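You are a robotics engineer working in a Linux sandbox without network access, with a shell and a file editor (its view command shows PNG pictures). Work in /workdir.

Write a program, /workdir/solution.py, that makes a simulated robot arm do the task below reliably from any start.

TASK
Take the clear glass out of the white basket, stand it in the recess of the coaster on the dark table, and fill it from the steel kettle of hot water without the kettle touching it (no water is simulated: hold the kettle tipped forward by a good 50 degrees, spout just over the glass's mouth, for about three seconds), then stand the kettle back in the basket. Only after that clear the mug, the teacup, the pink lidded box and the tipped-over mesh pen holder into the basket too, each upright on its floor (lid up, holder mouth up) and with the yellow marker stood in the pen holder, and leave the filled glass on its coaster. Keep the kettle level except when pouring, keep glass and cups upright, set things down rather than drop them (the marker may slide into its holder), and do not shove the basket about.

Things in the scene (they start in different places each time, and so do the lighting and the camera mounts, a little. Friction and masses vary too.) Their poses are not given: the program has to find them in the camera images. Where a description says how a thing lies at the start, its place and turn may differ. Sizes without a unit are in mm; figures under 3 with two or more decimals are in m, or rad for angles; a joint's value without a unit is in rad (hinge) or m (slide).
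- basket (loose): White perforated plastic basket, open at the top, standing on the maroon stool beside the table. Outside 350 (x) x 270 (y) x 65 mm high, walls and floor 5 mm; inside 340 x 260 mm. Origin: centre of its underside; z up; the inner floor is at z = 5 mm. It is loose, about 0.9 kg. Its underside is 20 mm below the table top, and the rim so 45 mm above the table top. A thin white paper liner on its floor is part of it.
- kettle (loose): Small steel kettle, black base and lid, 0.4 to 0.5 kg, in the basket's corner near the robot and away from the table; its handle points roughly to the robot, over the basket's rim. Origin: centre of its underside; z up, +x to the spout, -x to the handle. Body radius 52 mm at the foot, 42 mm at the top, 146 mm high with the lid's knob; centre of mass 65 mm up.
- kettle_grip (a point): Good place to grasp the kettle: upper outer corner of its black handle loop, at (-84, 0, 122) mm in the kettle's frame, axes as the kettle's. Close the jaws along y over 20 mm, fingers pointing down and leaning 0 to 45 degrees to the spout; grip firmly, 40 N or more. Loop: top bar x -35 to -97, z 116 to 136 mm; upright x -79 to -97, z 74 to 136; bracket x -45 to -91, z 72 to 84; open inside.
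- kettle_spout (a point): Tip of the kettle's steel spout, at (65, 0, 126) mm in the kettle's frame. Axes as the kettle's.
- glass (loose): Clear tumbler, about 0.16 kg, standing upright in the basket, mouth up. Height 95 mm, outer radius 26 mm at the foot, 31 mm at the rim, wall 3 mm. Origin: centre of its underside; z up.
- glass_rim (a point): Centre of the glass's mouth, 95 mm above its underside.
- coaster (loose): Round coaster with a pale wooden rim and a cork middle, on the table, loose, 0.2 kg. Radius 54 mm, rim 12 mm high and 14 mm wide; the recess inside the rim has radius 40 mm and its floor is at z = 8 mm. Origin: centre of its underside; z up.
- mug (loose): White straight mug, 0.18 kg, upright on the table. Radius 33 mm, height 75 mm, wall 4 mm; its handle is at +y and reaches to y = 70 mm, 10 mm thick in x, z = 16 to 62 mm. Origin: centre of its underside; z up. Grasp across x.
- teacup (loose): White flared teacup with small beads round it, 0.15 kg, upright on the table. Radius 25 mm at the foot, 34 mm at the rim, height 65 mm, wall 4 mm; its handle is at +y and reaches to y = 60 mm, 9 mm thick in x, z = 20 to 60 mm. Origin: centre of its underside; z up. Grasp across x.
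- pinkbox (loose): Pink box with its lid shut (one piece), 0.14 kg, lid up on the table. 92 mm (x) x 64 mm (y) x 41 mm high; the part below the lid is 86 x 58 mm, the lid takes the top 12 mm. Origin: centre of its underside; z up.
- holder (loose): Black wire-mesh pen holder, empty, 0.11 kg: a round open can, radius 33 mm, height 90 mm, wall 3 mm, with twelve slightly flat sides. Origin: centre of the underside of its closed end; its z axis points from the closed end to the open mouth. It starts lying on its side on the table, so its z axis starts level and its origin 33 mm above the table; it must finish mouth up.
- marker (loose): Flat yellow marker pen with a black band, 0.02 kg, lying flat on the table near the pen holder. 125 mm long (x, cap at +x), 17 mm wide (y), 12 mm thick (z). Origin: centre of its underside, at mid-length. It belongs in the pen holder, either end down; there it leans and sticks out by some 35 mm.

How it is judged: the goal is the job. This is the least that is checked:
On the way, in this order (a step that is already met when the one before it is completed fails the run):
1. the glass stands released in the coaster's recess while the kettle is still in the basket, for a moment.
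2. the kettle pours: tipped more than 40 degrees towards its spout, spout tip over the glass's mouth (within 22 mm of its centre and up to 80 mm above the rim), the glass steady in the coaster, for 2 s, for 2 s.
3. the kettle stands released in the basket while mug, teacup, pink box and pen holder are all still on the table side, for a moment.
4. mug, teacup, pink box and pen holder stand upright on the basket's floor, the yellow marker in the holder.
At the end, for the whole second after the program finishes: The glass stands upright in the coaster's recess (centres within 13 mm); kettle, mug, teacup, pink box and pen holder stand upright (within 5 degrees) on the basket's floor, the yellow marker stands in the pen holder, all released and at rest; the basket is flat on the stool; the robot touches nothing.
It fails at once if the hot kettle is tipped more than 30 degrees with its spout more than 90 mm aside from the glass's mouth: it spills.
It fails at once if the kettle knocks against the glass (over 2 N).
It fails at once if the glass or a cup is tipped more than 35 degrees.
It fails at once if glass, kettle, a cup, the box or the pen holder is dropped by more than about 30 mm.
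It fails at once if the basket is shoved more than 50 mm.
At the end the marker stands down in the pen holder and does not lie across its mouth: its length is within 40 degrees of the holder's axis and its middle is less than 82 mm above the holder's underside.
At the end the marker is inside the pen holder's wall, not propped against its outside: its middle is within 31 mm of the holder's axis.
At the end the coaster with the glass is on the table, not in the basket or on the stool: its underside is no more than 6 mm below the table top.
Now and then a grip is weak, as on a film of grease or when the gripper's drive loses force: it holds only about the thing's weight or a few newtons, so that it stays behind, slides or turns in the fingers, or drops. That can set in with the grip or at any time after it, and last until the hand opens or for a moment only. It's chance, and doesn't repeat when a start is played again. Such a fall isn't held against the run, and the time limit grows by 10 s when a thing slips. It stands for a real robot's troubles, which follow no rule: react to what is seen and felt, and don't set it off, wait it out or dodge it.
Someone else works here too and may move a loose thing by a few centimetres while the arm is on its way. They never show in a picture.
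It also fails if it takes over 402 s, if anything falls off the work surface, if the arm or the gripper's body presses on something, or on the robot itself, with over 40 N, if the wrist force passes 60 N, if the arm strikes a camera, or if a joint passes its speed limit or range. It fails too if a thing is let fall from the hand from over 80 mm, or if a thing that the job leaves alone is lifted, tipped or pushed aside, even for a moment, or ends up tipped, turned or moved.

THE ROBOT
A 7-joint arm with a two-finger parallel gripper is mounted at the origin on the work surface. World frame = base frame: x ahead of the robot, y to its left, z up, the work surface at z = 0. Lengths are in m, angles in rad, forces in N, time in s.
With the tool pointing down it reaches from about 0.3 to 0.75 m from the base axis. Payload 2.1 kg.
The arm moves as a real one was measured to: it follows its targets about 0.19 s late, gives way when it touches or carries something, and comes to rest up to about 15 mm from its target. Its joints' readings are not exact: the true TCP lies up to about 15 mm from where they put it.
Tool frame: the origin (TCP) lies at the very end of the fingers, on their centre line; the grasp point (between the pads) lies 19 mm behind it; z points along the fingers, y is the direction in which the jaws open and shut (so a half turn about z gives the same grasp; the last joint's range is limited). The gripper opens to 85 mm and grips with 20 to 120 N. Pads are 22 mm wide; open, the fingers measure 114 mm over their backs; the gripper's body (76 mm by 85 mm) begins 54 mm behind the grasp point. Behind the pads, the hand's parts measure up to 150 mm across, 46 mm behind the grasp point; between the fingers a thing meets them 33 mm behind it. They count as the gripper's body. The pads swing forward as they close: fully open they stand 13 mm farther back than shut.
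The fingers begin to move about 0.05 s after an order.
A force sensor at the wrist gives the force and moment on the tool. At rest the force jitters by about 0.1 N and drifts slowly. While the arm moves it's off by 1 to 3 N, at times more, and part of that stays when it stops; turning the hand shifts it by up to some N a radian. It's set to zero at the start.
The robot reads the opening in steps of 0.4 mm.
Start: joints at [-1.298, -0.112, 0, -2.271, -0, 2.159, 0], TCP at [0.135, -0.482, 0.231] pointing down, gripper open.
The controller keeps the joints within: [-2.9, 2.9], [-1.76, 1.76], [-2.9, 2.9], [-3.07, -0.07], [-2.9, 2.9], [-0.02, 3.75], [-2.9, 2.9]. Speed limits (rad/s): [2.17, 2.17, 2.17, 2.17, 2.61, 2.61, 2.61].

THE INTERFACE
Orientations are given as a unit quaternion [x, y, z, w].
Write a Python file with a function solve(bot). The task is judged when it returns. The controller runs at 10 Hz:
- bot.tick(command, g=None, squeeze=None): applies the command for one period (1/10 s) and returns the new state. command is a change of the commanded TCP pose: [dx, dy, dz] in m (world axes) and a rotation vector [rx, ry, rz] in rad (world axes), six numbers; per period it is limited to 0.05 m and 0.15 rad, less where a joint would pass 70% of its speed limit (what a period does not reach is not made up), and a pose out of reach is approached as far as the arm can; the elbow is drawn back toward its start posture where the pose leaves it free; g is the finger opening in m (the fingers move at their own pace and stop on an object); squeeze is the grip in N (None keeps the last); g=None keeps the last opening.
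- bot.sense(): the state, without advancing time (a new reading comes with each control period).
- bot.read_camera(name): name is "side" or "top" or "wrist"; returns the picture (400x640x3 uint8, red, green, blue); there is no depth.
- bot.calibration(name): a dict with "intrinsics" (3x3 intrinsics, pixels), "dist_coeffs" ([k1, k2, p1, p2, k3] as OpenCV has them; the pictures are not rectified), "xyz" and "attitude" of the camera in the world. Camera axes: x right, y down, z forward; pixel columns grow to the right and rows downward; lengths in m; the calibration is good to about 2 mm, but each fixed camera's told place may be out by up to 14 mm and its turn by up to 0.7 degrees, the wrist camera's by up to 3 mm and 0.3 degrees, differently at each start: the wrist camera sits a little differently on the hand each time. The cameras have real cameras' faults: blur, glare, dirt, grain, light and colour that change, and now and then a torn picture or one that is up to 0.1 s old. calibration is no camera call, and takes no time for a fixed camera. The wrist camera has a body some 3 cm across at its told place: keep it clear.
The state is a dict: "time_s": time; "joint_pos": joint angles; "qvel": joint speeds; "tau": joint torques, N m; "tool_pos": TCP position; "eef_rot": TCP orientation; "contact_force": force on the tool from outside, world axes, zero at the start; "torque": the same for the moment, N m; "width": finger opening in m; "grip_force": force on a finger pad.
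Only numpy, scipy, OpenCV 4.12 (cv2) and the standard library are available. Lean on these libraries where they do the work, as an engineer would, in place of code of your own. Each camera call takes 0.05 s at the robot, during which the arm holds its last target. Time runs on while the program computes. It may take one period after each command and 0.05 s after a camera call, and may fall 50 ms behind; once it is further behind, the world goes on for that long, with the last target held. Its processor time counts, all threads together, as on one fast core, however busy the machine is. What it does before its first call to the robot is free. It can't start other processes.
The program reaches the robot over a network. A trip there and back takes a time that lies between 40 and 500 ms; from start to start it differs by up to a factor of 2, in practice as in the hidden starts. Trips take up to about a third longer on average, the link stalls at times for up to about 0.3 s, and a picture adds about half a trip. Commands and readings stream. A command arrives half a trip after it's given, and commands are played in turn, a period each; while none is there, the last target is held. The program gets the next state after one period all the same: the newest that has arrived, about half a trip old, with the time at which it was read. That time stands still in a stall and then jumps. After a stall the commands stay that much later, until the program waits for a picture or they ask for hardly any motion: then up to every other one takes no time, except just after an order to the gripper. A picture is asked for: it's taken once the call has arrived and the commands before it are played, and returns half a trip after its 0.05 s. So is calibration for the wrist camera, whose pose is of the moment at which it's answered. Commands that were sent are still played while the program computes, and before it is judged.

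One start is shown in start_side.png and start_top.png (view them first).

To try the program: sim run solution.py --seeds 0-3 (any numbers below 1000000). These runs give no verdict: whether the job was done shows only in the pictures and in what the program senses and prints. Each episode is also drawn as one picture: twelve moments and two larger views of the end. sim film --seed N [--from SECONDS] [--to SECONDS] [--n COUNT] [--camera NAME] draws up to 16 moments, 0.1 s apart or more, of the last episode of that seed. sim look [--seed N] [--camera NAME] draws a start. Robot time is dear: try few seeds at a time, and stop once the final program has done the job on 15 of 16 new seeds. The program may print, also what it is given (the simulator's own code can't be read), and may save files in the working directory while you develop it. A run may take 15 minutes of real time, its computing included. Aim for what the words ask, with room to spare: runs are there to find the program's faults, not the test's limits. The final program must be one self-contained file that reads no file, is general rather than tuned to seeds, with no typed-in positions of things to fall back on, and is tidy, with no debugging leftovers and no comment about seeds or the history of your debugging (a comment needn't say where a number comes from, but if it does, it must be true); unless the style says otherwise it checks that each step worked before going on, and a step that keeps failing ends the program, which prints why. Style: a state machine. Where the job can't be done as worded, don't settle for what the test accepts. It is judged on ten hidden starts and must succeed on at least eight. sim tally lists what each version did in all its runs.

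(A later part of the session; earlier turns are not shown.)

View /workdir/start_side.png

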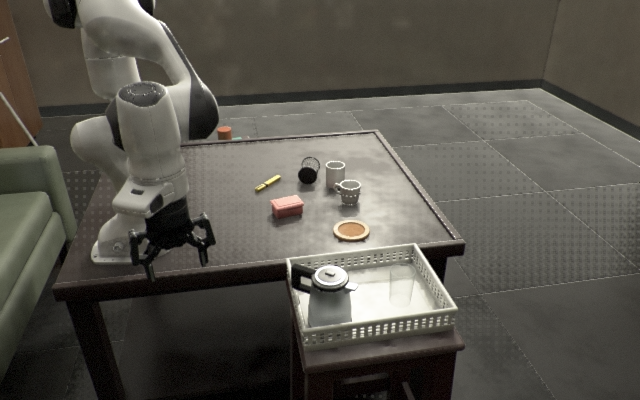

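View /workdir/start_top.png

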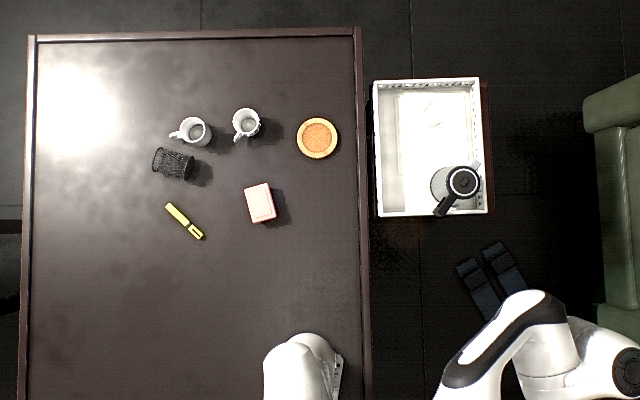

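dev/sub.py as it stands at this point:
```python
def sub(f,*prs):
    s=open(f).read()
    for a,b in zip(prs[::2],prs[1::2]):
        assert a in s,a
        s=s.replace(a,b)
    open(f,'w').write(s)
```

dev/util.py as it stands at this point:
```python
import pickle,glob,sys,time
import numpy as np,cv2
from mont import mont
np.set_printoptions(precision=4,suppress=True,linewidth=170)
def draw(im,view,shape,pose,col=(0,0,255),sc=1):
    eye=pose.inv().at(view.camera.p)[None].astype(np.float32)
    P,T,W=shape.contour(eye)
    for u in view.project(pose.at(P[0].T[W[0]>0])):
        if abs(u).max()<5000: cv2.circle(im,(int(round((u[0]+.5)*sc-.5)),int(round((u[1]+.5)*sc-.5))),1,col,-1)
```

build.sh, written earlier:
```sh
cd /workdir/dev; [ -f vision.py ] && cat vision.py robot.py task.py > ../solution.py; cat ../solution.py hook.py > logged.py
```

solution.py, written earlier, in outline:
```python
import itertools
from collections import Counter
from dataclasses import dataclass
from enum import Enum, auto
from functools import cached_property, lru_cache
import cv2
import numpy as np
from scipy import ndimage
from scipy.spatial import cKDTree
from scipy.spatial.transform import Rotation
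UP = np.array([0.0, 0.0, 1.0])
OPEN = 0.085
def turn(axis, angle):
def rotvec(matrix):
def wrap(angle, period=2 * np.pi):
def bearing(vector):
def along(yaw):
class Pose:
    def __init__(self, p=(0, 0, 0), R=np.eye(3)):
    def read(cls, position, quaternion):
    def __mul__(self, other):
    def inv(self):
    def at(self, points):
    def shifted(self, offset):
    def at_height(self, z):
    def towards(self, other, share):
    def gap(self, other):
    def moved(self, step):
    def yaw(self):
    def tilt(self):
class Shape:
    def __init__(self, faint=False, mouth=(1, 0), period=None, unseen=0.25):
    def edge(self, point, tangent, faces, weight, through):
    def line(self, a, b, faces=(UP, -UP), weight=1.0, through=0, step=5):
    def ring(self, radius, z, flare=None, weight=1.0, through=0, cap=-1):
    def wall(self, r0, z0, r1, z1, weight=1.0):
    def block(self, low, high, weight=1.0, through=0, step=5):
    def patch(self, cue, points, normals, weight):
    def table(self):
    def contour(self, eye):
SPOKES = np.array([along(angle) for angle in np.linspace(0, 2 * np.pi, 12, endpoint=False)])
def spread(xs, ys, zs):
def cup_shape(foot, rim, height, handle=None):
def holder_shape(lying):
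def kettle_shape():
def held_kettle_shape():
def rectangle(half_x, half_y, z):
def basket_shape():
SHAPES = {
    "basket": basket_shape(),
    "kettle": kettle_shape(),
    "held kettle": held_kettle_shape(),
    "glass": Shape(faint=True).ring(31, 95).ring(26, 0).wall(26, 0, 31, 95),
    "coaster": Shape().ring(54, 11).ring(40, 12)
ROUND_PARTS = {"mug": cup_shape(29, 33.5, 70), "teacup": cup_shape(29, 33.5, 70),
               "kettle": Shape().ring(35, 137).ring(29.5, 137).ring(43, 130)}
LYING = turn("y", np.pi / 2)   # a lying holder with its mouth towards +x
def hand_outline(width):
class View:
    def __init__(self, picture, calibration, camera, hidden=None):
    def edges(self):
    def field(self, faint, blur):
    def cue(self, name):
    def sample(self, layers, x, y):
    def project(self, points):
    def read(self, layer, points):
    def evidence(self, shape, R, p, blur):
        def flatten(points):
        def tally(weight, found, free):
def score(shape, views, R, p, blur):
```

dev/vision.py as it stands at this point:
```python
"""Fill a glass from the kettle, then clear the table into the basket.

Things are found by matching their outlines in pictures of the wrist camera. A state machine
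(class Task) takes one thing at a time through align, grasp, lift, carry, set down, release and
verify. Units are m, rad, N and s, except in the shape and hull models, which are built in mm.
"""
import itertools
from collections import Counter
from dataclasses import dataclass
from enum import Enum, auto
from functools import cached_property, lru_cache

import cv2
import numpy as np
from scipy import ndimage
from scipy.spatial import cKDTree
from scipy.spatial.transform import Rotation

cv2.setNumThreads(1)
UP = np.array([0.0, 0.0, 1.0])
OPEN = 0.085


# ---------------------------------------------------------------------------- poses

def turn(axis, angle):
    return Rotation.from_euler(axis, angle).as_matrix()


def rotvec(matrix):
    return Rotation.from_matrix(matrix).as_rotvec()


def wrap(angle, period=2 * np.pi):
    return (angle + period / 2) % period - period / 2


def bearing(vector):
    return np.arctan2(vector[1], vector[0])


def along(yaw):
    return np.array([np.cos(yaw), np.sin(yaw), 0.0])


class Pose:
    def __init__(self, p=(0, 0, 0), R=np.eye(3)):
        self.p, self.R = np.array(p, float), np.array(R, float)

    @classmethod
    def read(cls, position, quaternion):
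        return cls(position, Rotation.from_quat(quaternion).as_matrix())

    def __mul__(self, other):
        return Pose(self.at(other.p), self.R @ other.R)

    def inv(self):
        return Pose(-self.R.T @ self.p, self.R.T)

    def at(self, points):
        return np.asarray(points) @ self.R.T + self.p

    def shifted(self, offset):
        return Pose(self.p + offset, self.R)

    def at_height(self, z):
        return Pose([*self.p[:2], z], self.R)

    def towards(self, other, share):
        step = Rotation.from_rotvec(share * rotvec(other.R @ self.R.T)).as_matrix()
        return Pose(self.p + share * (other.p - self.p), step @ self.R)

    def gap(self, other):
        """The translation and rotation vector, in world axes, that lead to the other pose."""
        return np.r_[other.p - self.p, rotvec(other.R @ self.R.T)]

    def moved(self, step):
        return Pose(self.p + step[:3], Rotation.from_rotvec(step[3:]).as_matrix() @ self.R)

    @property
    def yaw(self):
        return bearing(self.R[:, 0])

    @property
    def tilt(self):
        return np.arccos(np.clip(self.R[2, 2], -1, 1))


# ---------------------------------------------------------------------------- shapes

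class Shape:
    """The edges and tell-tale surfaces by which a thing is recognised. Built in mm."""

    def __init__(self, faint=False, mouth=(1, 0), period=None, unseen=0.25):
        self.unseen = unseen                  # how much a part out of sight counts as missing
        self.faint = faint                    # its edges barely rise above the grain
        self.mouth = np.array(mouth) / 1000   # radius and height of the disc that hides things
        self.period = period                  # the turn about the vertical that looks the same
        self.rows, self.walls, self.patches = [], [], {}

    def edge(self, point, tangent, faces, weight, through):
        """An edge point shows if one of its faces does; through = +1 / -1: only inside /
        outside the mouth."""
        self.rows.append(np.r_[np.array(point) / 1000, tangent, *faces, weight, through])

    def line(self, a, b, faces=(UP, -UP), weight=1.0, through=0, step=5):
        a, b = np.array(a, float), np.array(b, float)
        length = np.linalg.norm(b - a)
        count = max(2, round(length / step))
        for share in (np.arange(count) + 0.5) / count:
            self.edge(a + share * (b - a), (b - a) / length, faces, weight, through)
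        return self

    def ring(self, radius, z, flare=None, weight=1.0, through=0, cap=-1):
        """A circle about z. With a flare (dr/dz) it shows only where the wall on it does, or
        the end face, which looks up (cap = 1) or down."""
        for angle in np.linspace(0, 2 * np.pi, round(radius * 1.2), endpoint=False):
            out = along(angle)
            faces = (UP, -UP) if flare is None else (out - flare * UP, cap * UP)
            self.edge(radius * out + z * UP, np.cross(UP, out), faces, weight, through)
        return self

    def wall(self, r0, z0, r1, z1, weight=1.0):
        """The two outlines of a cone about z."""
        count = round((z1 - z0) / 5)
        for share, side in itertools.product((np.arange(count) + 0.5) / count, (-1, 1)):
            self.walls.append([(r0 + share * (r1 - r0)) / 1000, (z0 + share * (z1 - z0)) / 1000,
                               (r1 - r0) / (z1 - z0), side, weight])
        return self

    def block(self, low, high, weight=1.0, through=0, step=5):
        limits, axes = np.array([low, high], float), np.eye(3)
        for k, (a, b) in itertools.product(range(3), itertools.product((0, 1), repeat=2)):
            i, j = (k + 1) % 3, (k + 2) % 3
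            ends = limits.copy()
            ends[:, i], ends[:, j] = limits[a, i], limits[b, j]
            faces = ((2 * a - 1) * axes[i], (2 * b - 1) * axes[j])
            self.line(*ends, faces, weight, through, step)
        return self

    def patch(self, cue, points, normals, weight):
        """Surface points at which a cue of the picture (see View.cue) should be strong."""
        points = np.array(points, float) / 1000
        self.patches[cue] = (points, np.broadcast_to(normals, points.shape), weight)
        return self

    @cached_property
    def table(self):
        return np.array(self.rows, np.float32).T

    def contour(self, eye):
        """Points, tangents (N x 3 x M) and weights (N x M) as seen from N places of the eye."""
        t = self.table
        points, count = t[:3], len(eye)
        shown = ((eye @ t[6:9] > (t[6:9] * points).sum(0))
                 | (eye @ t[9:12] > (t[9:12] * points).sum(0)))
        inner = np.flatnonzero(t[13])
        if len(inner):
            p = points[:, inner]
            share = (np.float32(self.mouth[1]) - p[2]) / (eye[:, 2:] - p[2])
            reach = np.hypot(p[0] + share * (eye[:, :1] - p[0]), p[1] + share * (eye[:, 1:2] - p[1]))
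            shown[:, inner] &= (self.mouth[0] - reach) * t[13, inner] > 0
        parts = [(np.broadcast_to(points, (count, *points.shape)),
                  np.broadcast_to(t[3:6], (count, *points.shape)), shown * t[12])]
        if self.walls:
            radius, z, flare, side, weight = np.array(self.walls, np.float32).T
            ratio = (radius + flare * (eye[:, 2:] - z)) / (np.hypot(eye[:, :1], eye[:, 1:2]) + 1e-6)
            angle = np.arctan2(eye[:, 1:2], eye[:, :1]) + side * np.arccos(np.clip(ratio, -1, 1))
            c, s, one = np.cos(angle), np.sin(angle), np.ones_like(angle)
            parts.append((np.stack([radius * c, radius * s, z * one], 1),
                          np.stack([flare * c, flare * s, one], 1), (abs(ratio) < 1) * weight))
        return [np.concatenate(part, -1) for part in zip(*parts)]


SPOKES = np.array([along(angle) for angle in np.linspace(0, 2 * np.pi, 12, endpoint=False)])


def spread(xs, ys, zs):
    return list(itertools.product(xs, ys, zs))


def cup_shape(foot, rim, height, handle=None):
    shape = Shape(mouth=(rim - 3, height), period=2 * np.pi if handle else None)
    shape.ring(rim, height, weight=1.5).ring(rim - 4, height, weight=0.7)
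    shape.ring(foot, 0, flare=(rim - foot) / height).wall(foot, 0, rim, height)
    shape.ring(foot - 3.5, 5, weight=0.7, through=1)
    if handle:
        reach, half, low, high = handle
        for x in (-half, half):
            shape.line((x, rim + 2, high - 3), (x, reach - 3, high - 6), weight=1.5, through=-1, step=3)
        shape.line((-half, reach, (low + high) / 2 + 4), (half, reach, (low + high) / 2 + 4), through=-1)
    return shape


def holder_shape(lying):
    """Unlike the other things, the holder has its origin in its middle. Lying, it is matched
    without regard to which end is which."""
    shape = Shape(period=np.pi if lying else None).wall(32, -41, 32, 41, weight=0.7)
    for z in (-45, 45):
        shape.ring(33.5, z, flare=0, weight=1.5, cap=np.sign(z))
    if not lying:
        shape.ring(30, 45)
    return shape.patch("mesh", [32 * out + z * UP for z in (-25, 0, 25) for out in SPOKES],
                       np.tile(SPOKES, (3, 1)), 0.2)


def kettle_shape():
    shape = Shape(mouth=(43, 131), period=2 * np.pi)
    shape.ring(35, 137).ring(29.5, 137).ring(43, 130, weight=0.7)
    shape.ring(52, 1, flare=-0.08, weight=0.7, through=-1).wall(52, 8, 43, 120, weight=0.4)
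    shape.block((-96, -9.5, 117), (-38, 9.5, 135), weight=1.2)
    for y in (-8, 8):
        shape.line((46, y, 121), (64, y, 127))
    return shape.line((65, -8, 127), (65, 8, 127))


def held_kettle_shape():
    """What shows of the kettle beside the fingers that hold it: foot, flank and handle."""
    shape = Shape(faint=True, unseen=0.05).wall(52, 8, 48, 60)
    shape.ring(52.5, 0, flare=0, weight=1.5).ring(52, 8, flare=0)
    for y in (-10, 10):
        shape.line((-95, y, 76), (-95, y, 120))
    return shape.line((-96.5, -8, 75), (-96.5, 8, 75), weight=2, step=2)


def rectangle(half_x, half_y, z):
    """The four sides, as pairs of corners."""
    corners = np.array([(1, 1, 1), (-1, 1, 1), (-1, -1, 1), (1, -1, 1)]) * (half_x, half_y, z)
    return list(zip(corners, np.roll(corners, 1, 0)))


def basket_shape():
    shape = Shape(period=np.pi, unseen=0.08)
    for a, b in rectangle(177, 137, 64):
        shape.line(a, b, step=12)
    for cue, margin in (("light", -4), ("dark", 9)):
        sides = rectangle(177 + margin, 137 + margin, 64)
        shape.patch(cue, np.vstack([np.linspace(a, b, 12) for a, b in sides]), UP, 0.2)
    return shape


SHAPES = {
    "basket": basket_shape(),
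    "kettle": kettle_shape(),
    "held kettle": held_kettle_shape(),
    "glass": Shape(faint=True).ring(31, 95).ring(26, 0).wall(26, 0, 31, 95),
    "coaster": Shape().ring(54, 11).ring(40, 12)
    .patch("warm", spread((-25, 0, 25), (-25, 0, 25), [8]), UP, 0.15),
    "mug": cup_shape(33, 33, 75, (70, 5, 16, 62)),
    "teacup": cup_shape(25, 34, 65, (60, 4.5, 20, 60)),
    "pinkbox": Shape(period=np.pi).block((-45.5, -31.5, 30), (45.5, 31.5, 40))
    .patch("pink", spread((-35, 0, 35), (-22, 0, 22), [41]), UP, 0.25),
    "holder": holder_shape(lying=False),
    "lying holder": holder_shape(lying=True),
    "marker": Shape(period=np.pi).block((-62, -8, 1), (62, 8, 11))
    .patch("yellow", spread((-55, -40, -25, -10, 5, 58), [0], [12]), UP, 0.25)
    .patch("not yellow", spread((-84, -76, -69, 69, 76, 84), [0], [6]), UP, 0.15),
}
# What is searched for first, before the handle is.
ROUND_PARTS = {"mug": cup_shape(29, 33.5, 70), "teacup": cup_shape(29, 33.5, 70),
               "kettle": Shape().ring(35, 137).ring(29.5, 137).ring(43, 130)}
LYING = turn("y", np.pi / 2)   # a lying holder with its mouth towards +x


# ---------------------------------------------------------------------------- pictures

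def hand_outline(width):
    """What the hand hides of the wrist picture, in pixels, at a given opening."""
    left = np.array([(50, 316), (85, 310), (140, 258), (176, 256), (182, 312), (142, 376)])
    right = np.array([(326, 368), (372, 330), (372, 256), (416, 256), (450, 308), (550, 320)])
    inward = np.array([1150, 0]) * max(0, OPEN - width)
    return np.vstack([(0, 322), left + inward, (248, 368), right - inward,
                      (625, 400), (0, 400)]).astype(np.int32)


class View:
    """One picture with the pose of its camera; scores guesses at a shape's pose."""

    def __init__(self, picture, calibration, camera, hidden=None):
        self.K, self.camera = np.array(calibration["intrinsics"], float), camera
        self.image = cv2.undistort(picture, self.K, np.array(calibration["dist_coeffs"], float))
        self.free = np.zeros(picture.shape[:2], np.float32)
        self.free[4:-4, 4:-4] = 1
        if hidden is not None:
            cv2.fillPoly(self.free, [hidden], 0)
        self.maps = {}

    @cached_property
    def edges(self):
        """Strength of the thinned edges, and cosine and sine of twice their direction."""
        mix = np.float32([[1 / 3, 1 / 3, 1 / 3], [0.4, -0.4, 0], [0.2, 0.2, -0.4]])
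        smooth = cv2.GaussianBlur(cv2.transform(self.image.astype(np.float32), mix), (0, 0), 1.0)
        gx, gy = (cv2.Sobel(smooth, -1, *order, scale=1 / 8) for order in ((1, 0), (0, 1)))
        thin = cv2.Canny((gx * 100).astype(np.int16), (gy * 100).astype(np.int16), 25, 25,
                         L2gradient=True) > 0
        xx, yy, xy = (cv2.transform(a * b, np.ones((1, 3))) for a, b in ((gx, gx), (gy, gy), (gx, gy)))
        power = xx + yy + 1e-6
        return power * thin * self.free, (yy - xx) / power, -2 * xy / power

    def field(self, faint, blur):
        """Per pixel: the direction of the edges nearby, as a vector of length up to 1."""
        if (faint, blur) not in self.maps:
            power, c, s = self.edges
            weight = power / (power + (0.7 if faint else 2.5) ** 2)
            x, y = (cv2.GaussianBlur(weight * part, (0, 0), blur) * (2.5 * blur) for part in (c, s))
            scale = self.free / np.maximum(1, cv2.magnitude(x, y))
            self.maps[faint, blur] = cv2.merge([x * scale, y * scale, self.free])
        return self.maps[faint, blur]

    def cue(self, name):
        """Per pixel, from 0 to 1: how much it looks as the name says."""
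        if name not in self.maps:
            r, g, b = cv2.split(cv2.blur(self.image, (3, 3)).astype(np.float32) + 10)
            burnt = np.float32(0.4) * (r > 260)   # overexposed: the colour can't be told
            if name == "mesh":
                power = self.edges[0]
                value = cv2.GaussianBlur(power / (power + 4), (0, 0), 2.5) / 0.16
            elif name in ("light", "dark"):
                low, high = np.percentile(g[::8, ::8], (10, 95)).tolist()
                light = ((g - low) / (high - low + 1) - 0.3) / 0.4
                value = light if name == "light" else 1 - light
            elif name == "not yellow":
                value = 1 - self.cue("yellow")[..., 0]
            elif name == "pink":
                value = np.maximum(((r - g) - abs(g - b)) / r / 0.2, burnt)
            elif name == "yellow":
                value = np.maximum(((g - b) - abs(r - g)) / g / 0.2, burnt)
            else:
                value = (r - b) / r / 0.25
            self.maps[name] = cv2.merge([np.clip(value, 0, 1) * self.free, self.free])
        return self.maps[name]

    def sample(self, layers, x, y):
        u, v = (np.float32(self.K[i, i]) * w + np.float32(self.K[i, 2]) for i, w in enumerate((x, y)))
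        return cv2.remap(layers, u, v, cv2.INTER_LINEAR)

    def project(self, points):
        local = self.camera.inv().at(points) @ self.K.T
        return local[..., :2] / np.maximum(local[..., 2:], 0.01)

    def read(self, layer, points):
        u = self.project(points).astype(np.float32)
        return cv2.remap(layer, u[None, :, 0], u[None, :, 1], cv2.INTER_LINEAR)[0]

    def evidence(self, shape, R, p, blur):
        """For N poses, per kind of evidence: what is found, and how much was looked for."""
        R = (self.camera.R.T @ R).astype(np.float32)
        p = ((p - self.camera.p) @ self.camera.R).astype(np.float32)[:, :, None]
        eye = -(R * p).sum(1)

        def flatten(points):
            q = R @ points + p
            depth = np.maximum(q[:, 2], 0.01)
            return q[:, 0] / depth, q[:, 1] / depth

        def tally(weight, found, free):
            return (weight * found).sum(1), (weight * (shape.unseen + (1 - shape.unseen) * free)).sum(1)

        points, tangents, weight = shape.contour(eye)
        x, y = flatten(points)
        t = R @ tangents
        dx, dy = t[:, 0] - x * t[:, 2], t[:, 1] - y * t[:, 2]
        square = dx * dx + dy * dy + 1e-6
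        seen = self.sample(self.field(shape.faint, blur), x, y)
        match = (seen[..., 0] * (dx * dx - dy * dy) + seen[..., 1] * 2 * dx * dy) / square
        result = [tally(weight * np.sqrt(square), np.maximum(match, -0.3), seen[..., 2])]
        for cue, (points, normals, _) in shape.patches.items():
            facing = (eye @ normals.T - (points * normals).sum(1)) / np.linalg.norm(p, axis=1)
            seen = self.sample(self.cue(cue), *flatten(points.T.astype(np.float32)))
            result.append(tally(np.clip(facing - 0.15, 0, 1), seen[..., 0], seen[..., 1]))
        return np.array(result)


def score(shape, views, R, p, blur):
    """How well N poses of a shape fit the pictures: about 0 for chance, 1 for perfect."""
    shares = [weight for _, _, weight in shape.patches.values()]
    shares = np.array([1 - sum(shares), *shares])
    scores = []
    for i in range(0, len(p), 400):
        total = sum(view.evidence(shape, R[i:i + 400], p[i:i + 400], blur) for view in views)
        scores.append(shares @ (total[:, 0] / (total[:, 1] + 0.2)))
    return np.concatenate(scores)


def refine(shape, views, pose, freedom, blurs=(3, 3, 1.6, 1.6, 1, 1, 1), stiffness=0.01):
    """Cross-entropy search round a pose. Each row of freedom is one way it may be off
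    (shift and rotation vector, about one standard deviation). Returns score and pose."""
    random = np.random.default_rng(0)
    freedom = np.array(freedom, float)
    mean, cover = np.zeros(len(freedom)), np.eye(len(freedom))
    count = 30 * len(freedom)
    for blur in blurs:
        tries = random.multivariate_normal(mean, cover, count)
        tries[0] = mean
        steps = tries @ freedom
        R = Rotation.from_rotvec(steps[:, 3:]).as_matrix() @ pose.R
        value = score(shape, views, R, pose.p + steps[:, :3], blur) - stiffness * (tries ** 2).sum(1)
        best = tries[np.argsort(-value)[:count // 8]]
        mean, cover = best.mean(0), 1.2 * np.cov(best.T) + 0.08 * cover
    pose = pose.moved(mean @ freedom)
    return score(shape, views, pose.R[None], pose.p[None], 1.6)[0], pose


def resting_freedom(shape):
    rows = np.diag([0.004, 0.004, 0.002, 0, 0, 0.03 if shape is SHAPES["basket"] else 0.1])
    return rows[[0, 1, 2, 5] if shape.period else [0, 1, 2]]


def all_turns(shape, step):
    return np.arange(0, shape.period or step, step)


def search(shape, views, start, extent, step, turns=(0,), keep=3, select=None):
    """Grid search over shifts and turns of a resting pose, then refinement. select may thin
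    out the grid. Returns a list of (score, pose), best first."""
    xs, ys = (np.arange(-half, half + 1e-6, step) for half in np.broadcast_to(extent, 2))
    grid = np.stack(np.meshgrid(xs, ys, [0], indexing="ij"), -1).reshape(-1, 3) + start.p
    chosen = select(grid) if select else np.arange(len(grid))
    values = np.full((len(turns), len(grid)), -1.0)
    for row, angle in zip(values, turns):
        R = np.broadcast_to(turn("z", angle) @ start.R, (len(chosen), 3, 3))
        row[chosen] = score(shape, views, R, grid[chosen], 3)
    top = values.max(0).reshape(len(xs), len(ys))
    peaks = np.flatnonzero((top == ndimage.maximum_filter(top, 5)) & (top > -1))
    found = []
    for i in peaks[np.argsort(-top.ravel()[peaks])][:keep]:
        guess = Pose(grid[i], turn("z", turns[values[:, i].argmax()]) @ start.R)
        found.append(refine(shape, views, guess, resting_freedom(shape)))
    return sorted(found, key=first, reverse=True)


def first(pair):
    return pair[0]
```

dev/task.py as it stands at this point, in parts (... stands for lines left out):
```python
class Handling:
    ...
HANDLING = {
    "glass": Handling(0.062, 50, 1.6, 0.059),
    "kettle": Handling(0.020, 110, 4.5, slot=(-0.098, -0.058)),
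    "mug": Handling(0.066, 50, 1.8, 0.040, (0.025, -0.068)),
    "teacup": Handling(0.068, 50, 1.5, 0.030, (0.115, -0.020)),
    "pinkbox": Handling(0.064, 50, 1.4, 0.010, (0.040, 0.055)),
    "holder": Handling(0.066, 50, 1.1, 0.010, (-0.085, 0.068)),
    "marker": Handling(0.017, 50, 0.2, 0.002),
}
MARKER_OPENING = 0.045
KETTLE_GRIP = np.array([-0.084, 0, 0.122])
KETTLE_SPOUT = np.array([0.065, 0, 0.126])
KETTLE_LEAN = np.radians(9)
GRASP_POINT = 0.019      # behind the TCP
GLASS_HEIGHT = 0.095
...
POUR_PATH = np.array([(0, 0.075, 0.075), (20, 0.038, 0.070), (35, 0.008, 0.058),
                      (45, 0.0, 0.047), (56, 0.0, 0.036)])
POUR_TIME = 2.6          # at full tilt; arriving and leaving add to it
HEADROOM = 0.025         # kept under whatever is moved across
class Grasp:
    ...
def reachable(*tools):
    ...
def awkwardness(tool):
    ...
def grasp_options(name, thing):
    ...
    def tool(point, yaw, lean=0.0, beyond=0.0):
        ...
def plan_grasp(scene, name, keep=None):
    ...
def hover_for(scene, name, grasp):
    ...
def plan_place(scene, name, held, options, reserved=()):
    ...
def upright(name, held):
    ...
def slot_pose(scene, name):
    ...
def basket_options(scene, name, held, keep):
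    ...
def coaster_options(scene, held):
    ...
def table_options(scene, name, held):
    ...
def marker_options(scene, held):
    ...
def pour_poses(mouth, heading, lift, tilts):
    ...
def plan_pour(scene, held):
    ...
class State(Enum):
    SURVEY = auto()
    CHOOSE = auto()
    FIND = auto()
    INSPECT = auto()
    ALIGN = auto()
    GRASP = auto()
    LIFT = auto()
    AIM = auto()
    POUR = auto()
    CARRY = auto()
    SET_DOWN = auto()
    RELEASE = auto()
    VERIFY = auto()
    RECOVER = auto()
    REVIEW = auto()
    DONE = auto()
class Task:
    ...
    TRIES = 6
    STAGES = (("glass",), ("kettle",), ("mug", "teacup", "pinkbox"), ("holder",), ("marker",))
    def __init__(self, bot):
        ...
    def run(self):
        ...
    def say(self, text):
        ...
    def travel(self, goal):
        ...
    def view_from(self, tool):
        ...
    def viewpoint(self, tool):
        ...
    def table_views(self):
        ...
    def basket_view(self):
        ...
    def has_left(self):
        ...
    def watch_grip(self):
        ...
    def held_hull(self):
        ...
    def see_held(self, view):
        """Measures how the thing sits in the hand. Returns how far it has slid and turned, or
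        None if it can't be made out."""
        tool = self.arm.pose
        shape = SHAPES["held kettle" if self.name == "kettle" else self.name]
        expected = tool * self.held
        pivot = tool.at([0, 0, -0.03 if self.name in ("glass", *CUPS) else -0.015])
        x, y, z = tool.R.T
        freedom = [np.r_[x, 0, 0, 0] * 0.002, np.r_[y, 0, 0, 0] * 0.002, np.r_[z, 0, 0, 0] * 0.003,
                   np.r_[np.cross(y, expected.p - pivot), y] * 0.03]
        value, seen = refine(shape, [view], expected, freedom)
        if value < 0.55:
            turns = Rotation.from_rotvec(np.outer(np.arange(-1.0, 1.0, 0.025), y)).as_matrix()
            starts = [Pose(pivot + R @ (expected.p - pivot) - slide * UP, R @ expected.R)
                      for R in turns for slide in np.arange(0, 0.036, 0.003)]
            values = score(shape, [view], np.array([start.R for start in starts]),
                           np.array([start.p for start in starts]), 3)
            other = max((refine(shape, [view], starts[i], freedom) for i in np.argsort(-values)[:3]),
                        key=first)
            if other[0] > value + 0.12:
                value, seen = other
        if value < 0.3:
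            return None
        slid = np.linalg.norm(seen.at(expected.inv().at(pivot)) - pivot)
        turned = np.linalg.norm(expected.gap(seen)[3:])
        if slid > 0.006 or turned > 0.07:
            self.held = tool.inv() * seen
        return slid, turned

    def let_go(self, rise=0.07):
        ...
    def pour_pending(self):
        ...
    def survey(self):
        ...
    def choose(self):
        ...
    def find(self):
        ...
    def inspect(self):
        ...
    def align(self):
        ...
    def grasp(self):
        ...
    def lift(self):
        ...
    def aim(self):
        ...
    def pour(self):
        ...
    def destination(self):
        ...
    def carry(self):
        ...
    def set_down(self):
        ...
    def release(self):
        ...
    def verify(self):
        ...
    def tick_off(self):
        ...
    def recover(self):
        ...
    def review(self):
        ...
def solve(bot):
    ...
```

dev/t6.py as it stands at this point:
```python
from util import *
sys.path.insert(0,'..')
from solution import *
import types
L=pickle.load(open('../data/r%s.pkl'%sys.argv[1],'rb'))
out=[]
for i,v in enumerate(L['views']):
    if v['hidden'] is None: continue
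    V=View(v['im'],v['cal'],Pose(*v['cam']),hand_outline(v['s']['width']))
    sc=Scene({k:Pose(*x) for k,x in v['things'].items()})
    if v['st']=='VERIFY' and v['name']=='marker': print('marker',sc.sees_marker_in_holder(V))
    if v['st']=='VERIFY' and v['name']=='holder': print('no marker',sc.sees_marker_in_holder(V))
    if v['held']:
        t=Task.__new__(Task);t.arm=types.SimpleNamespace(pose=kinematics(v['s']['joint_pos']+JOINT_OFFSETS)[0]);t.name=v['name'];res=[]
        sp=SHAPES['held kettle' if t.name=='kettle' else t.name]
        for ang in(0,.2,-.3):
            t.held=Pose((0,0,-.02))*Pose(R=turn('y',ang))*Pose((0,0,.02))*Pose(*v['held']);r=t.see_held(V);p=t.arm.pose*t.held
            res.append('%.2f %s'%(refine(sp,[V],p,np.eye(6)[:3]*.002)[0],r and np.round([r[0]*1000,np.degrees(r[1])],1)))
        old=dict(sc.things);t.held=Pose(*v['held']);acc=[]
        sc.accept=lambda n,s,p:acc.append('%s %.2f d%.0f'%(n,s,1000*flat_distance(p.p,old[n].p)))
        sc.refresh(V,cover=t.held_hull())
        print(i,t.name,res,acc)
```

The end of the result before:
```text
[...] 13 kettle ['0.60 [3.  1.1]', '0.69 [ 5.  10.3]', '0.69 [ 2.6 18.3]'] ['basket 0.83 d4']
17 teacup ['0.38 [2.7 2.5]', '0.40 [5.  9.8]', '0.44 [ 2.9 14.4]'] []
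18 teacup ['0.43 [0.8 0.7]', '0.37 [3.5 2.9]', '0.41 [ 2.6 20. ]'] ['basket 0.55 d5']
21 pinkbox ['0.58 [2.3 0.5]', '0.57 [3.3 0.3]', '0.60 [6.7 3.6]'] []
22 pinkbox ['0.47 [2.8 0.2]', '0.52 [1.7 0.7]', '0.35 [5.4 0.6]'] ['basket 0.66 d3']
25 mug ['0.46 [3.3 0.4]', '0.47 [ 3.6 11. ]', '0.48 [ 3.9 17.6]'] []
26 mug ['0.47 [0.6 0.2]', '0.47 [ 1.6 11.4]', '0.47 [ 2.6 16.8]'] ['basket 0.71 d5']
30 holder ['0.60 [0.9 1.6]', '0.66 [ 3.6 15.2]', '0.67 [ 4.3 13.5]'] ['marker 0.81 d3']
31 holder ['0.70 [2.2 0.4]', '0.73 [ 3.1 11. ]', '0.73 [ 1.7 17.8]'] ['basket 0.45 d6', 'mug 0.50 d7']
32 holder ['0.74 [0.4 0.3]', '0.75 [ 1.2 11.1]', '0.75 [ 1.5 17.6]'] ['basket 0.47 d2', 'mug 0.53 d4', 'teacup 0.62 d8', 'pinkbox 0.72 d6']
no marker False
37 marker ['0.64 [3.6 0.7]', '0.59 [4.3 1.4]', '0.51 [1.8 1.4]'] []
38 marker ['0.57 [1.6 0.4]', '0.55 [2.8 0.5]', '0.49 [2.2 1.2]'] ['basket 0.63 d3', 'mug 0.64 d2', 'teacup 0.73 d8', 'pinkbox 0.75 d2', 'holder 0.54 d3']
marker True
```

```bash
cd /workdir/dev; python3 - <<'E'
from sub import sub
sub('vision.py','''    "pinkbox": Shape(period=np.pi).block((-45.5, -31.5, 30), (45.5, 31.5, 40))
    .patch("pink", spread((-35, 0, 35), (-22, 0, 22), [41]), UP, 0.25),
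''','''    "pinkbox": box_shape(),
''','''    "marker": Shape(period=np.pi).block((-62, -8, 1), (62, 8, 11))
    .patch("yellow", spread((-55, -40, -25, -10, 5, 58), [0], [12]), UP, 0.25)
    .patch("not yellow", spread((-84, -76, -69, 69, 76, 84), [0], [6]), UP, 0.15),
''','''    "marker": marker_shape(),
''','def basket_shape','''def box_shape():
    shape = Shape(period=np.pi).block((-45.5, -31.5, 30), (45.5, 31.5, 40))
    for a, b in rectangle(36, 22.5, 41):
        shape.line(a, b, weight=0.3)
    return shape.patch("pink", spread((-35, 0, 35), (-22, 0, 22), [41]), UP, 0.25)


def marker_shape():
    shape = Shape(period=np.pi).block((-62, -8, 1), (62, 8, 11))
    for x in (-62, 62):
        shape.line((x, -6, 10), (x, 6, 10), step=2)
    shape.patch("yellow", spread((-58, -50, -10, 0, 10, 50, 58), (-5, 5), [12]), UP, 0.25)
    return shape.patch("not yellow", spread((-84, -76, -69, 69, 76, 84), [0], [6]), UP, 0.15)


def basket_shape''')
sub('task.py','''        if value < 0.55:
            turns''','''        if value < 0.75:
            turns''','other[0] > value + 0.12','other[0] > value + 0.08')
E
sh build.sh; python3 t6.py 316338 | grep -E "box|marker"; cat > t7.py <<'E'
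from util import *
sys.path.insert(0,'..')
from solution import *
import solution as S
L=pickle.load(open('../data/r%s.pkl'%sys.argv[1],'rb'))
out=[]
for i in (5,6,9,18,22,26):
    v=L['views'][i];V=View(v['im'],v['cal'],Pose(*v['cam']),hand_outline(v['s']['width']));B=Pose(*v['things']['basket']);sp=SHAPES['basket']
    a=refine(sp,[V],B,resting_freedom(sp));b=search(sp,[V],B,.054,.0045,[-.05,0,.05],2)
    print(i,a[0],a[1].p-B.p,[(s,p.p-B.p) for s,p in b],V.evidence(sp,a[1].R[None],a[1].p[None],1.6).ravel())
    im=V.image[...,::-1].copy();draw(im,V,sp,a[1]);draw(im,V,sp,b[0][1],(255,0,0));out.append(im)
mont(out,3,'a.png')
E
python3 t7.py 316338
```

View /workdir/dev/a.png

```text
7 glass ['0.54 [0.2 0.4]', '0.58 [ 5.6 10.6]', '0.55 [ 2.7 16.7]'] ['pinkbox 0.78 d3']
12 kettle ['0.49 [2.8 1.7]', '0.59 [3.5 9.7]', '0.59 [ 1.4 19. ]'] ['mug 0.79 d3', 'holder 0.69 d2', 'marker 0.77 d3']
21 pinkbox ['0.55 [2.3 0.4]', '0.51 [3.1 0.2]', '0.42 [5.5 1.8]'] []
22 pinkbox ['0.46 [0.1 0.2]', '0.47 [2.7 1.7]', '0.48 [ 1.7 27.6]'] ['basket 0.66 d3']
30 holder ['0.60 [0.9 1.6]', '0.66 [ 3.6 15.2]', '0.67 [ 4.3 13.5]'] ['marker 0.81 d2']
32 holder ['0.74 [0.4 0.3]', '0.75 [ 1.2 11.1]', '0.75 [ 1.5 17.6]'] ['basket 0.47 d2', 'mug 0.53 d4', 'teacup 0.62 d8', 'pinkbox 0.73 d6']
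no marker False
37 marker ['0.63 [4.3 0.8]', '0.68 [ 3.7 13.6]', '0.68 [ 5.  16.5]'] []
38 marker ['0.58 [1.6 0.7]', '0.57 [2.4 0.6]', '0.59 [ 1.6 23.5]'] ['basket 0.63 d3', 'mug 0.64 d2', 'teacup 0.73 d8', 'pinkbox 0.73 d2', 'holder 0.54 d3']
marker True
5 0.5930960158401397 [ 0.0006 -0.0019  0.0031] [(np.float64(0.6303938635852049), array([ 0.0347,  0.0078, -0.0006])), (np.float64(0.6248139690506305), array([ 0.0502,  0.0079, -0.0005]))] [16.2627 25.0834  2.3021  5.8382  3.9524  5.8382]
6 0.29788689443061195 [ 0.0006  0.0008 -0.0006] [(np.float64(0.5529706826425786), array([ 0.0484, -0.0048,  0.0002])), (np.float64(0.5519978796816754), array([ 0.0334, -0.0048, -0.0003]))] [ 3.5309 22.2554  3.1207  4.8682  2.2297  5.3467]
9 0.7170327024105243 [0.0018 0.0024 0.0006] [(np.float64(0.7174346335787453), array([0.0018, 0.0025, 0.0007])), (np.float64(0.6166619843694109), array([ 0.0015, -0.034 ,  0.0013]))] [45.3889 67.1706 10.6873 16.4305 13.6012 14.562 ]
18 0.5451544447011287 [ 0.0048 -0.0022  0.0013] [(np.float64(0.5598274887310727), array([0.0119, 0.0056, 0.0005])), (np.float64(0.45354812978569714), array([ 0.0117, -0.0534, -0.0002]))] [16.3872 31.9185  4.3258  8.3756  4.8502  6.8221]
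22 0.6629706141747174 [0.003  0.0016 0.0001] [(np.float64(0.7840519094156345), array([0.0048, 0.0016, 0.    ])), (np.float64(0.6387666474258843), array([-0.0482,  0.0012, -0.0004]))] [21.8874 37.615   6.1025  7.422   5.4801  6.8455]
26 0.7096566187357847 [ 0.0046 -0.0009 -0.0008] [(np.float64(0.7111434643533907), array([ 0.0065, -0.0008, -0.0007])), (np.float64(0.6554672266059908), array([-0.0363, -0.0012, -0.0007]))] [21.3383 28.7768  5.0582  7.6106  4.3606  6.1059]
```

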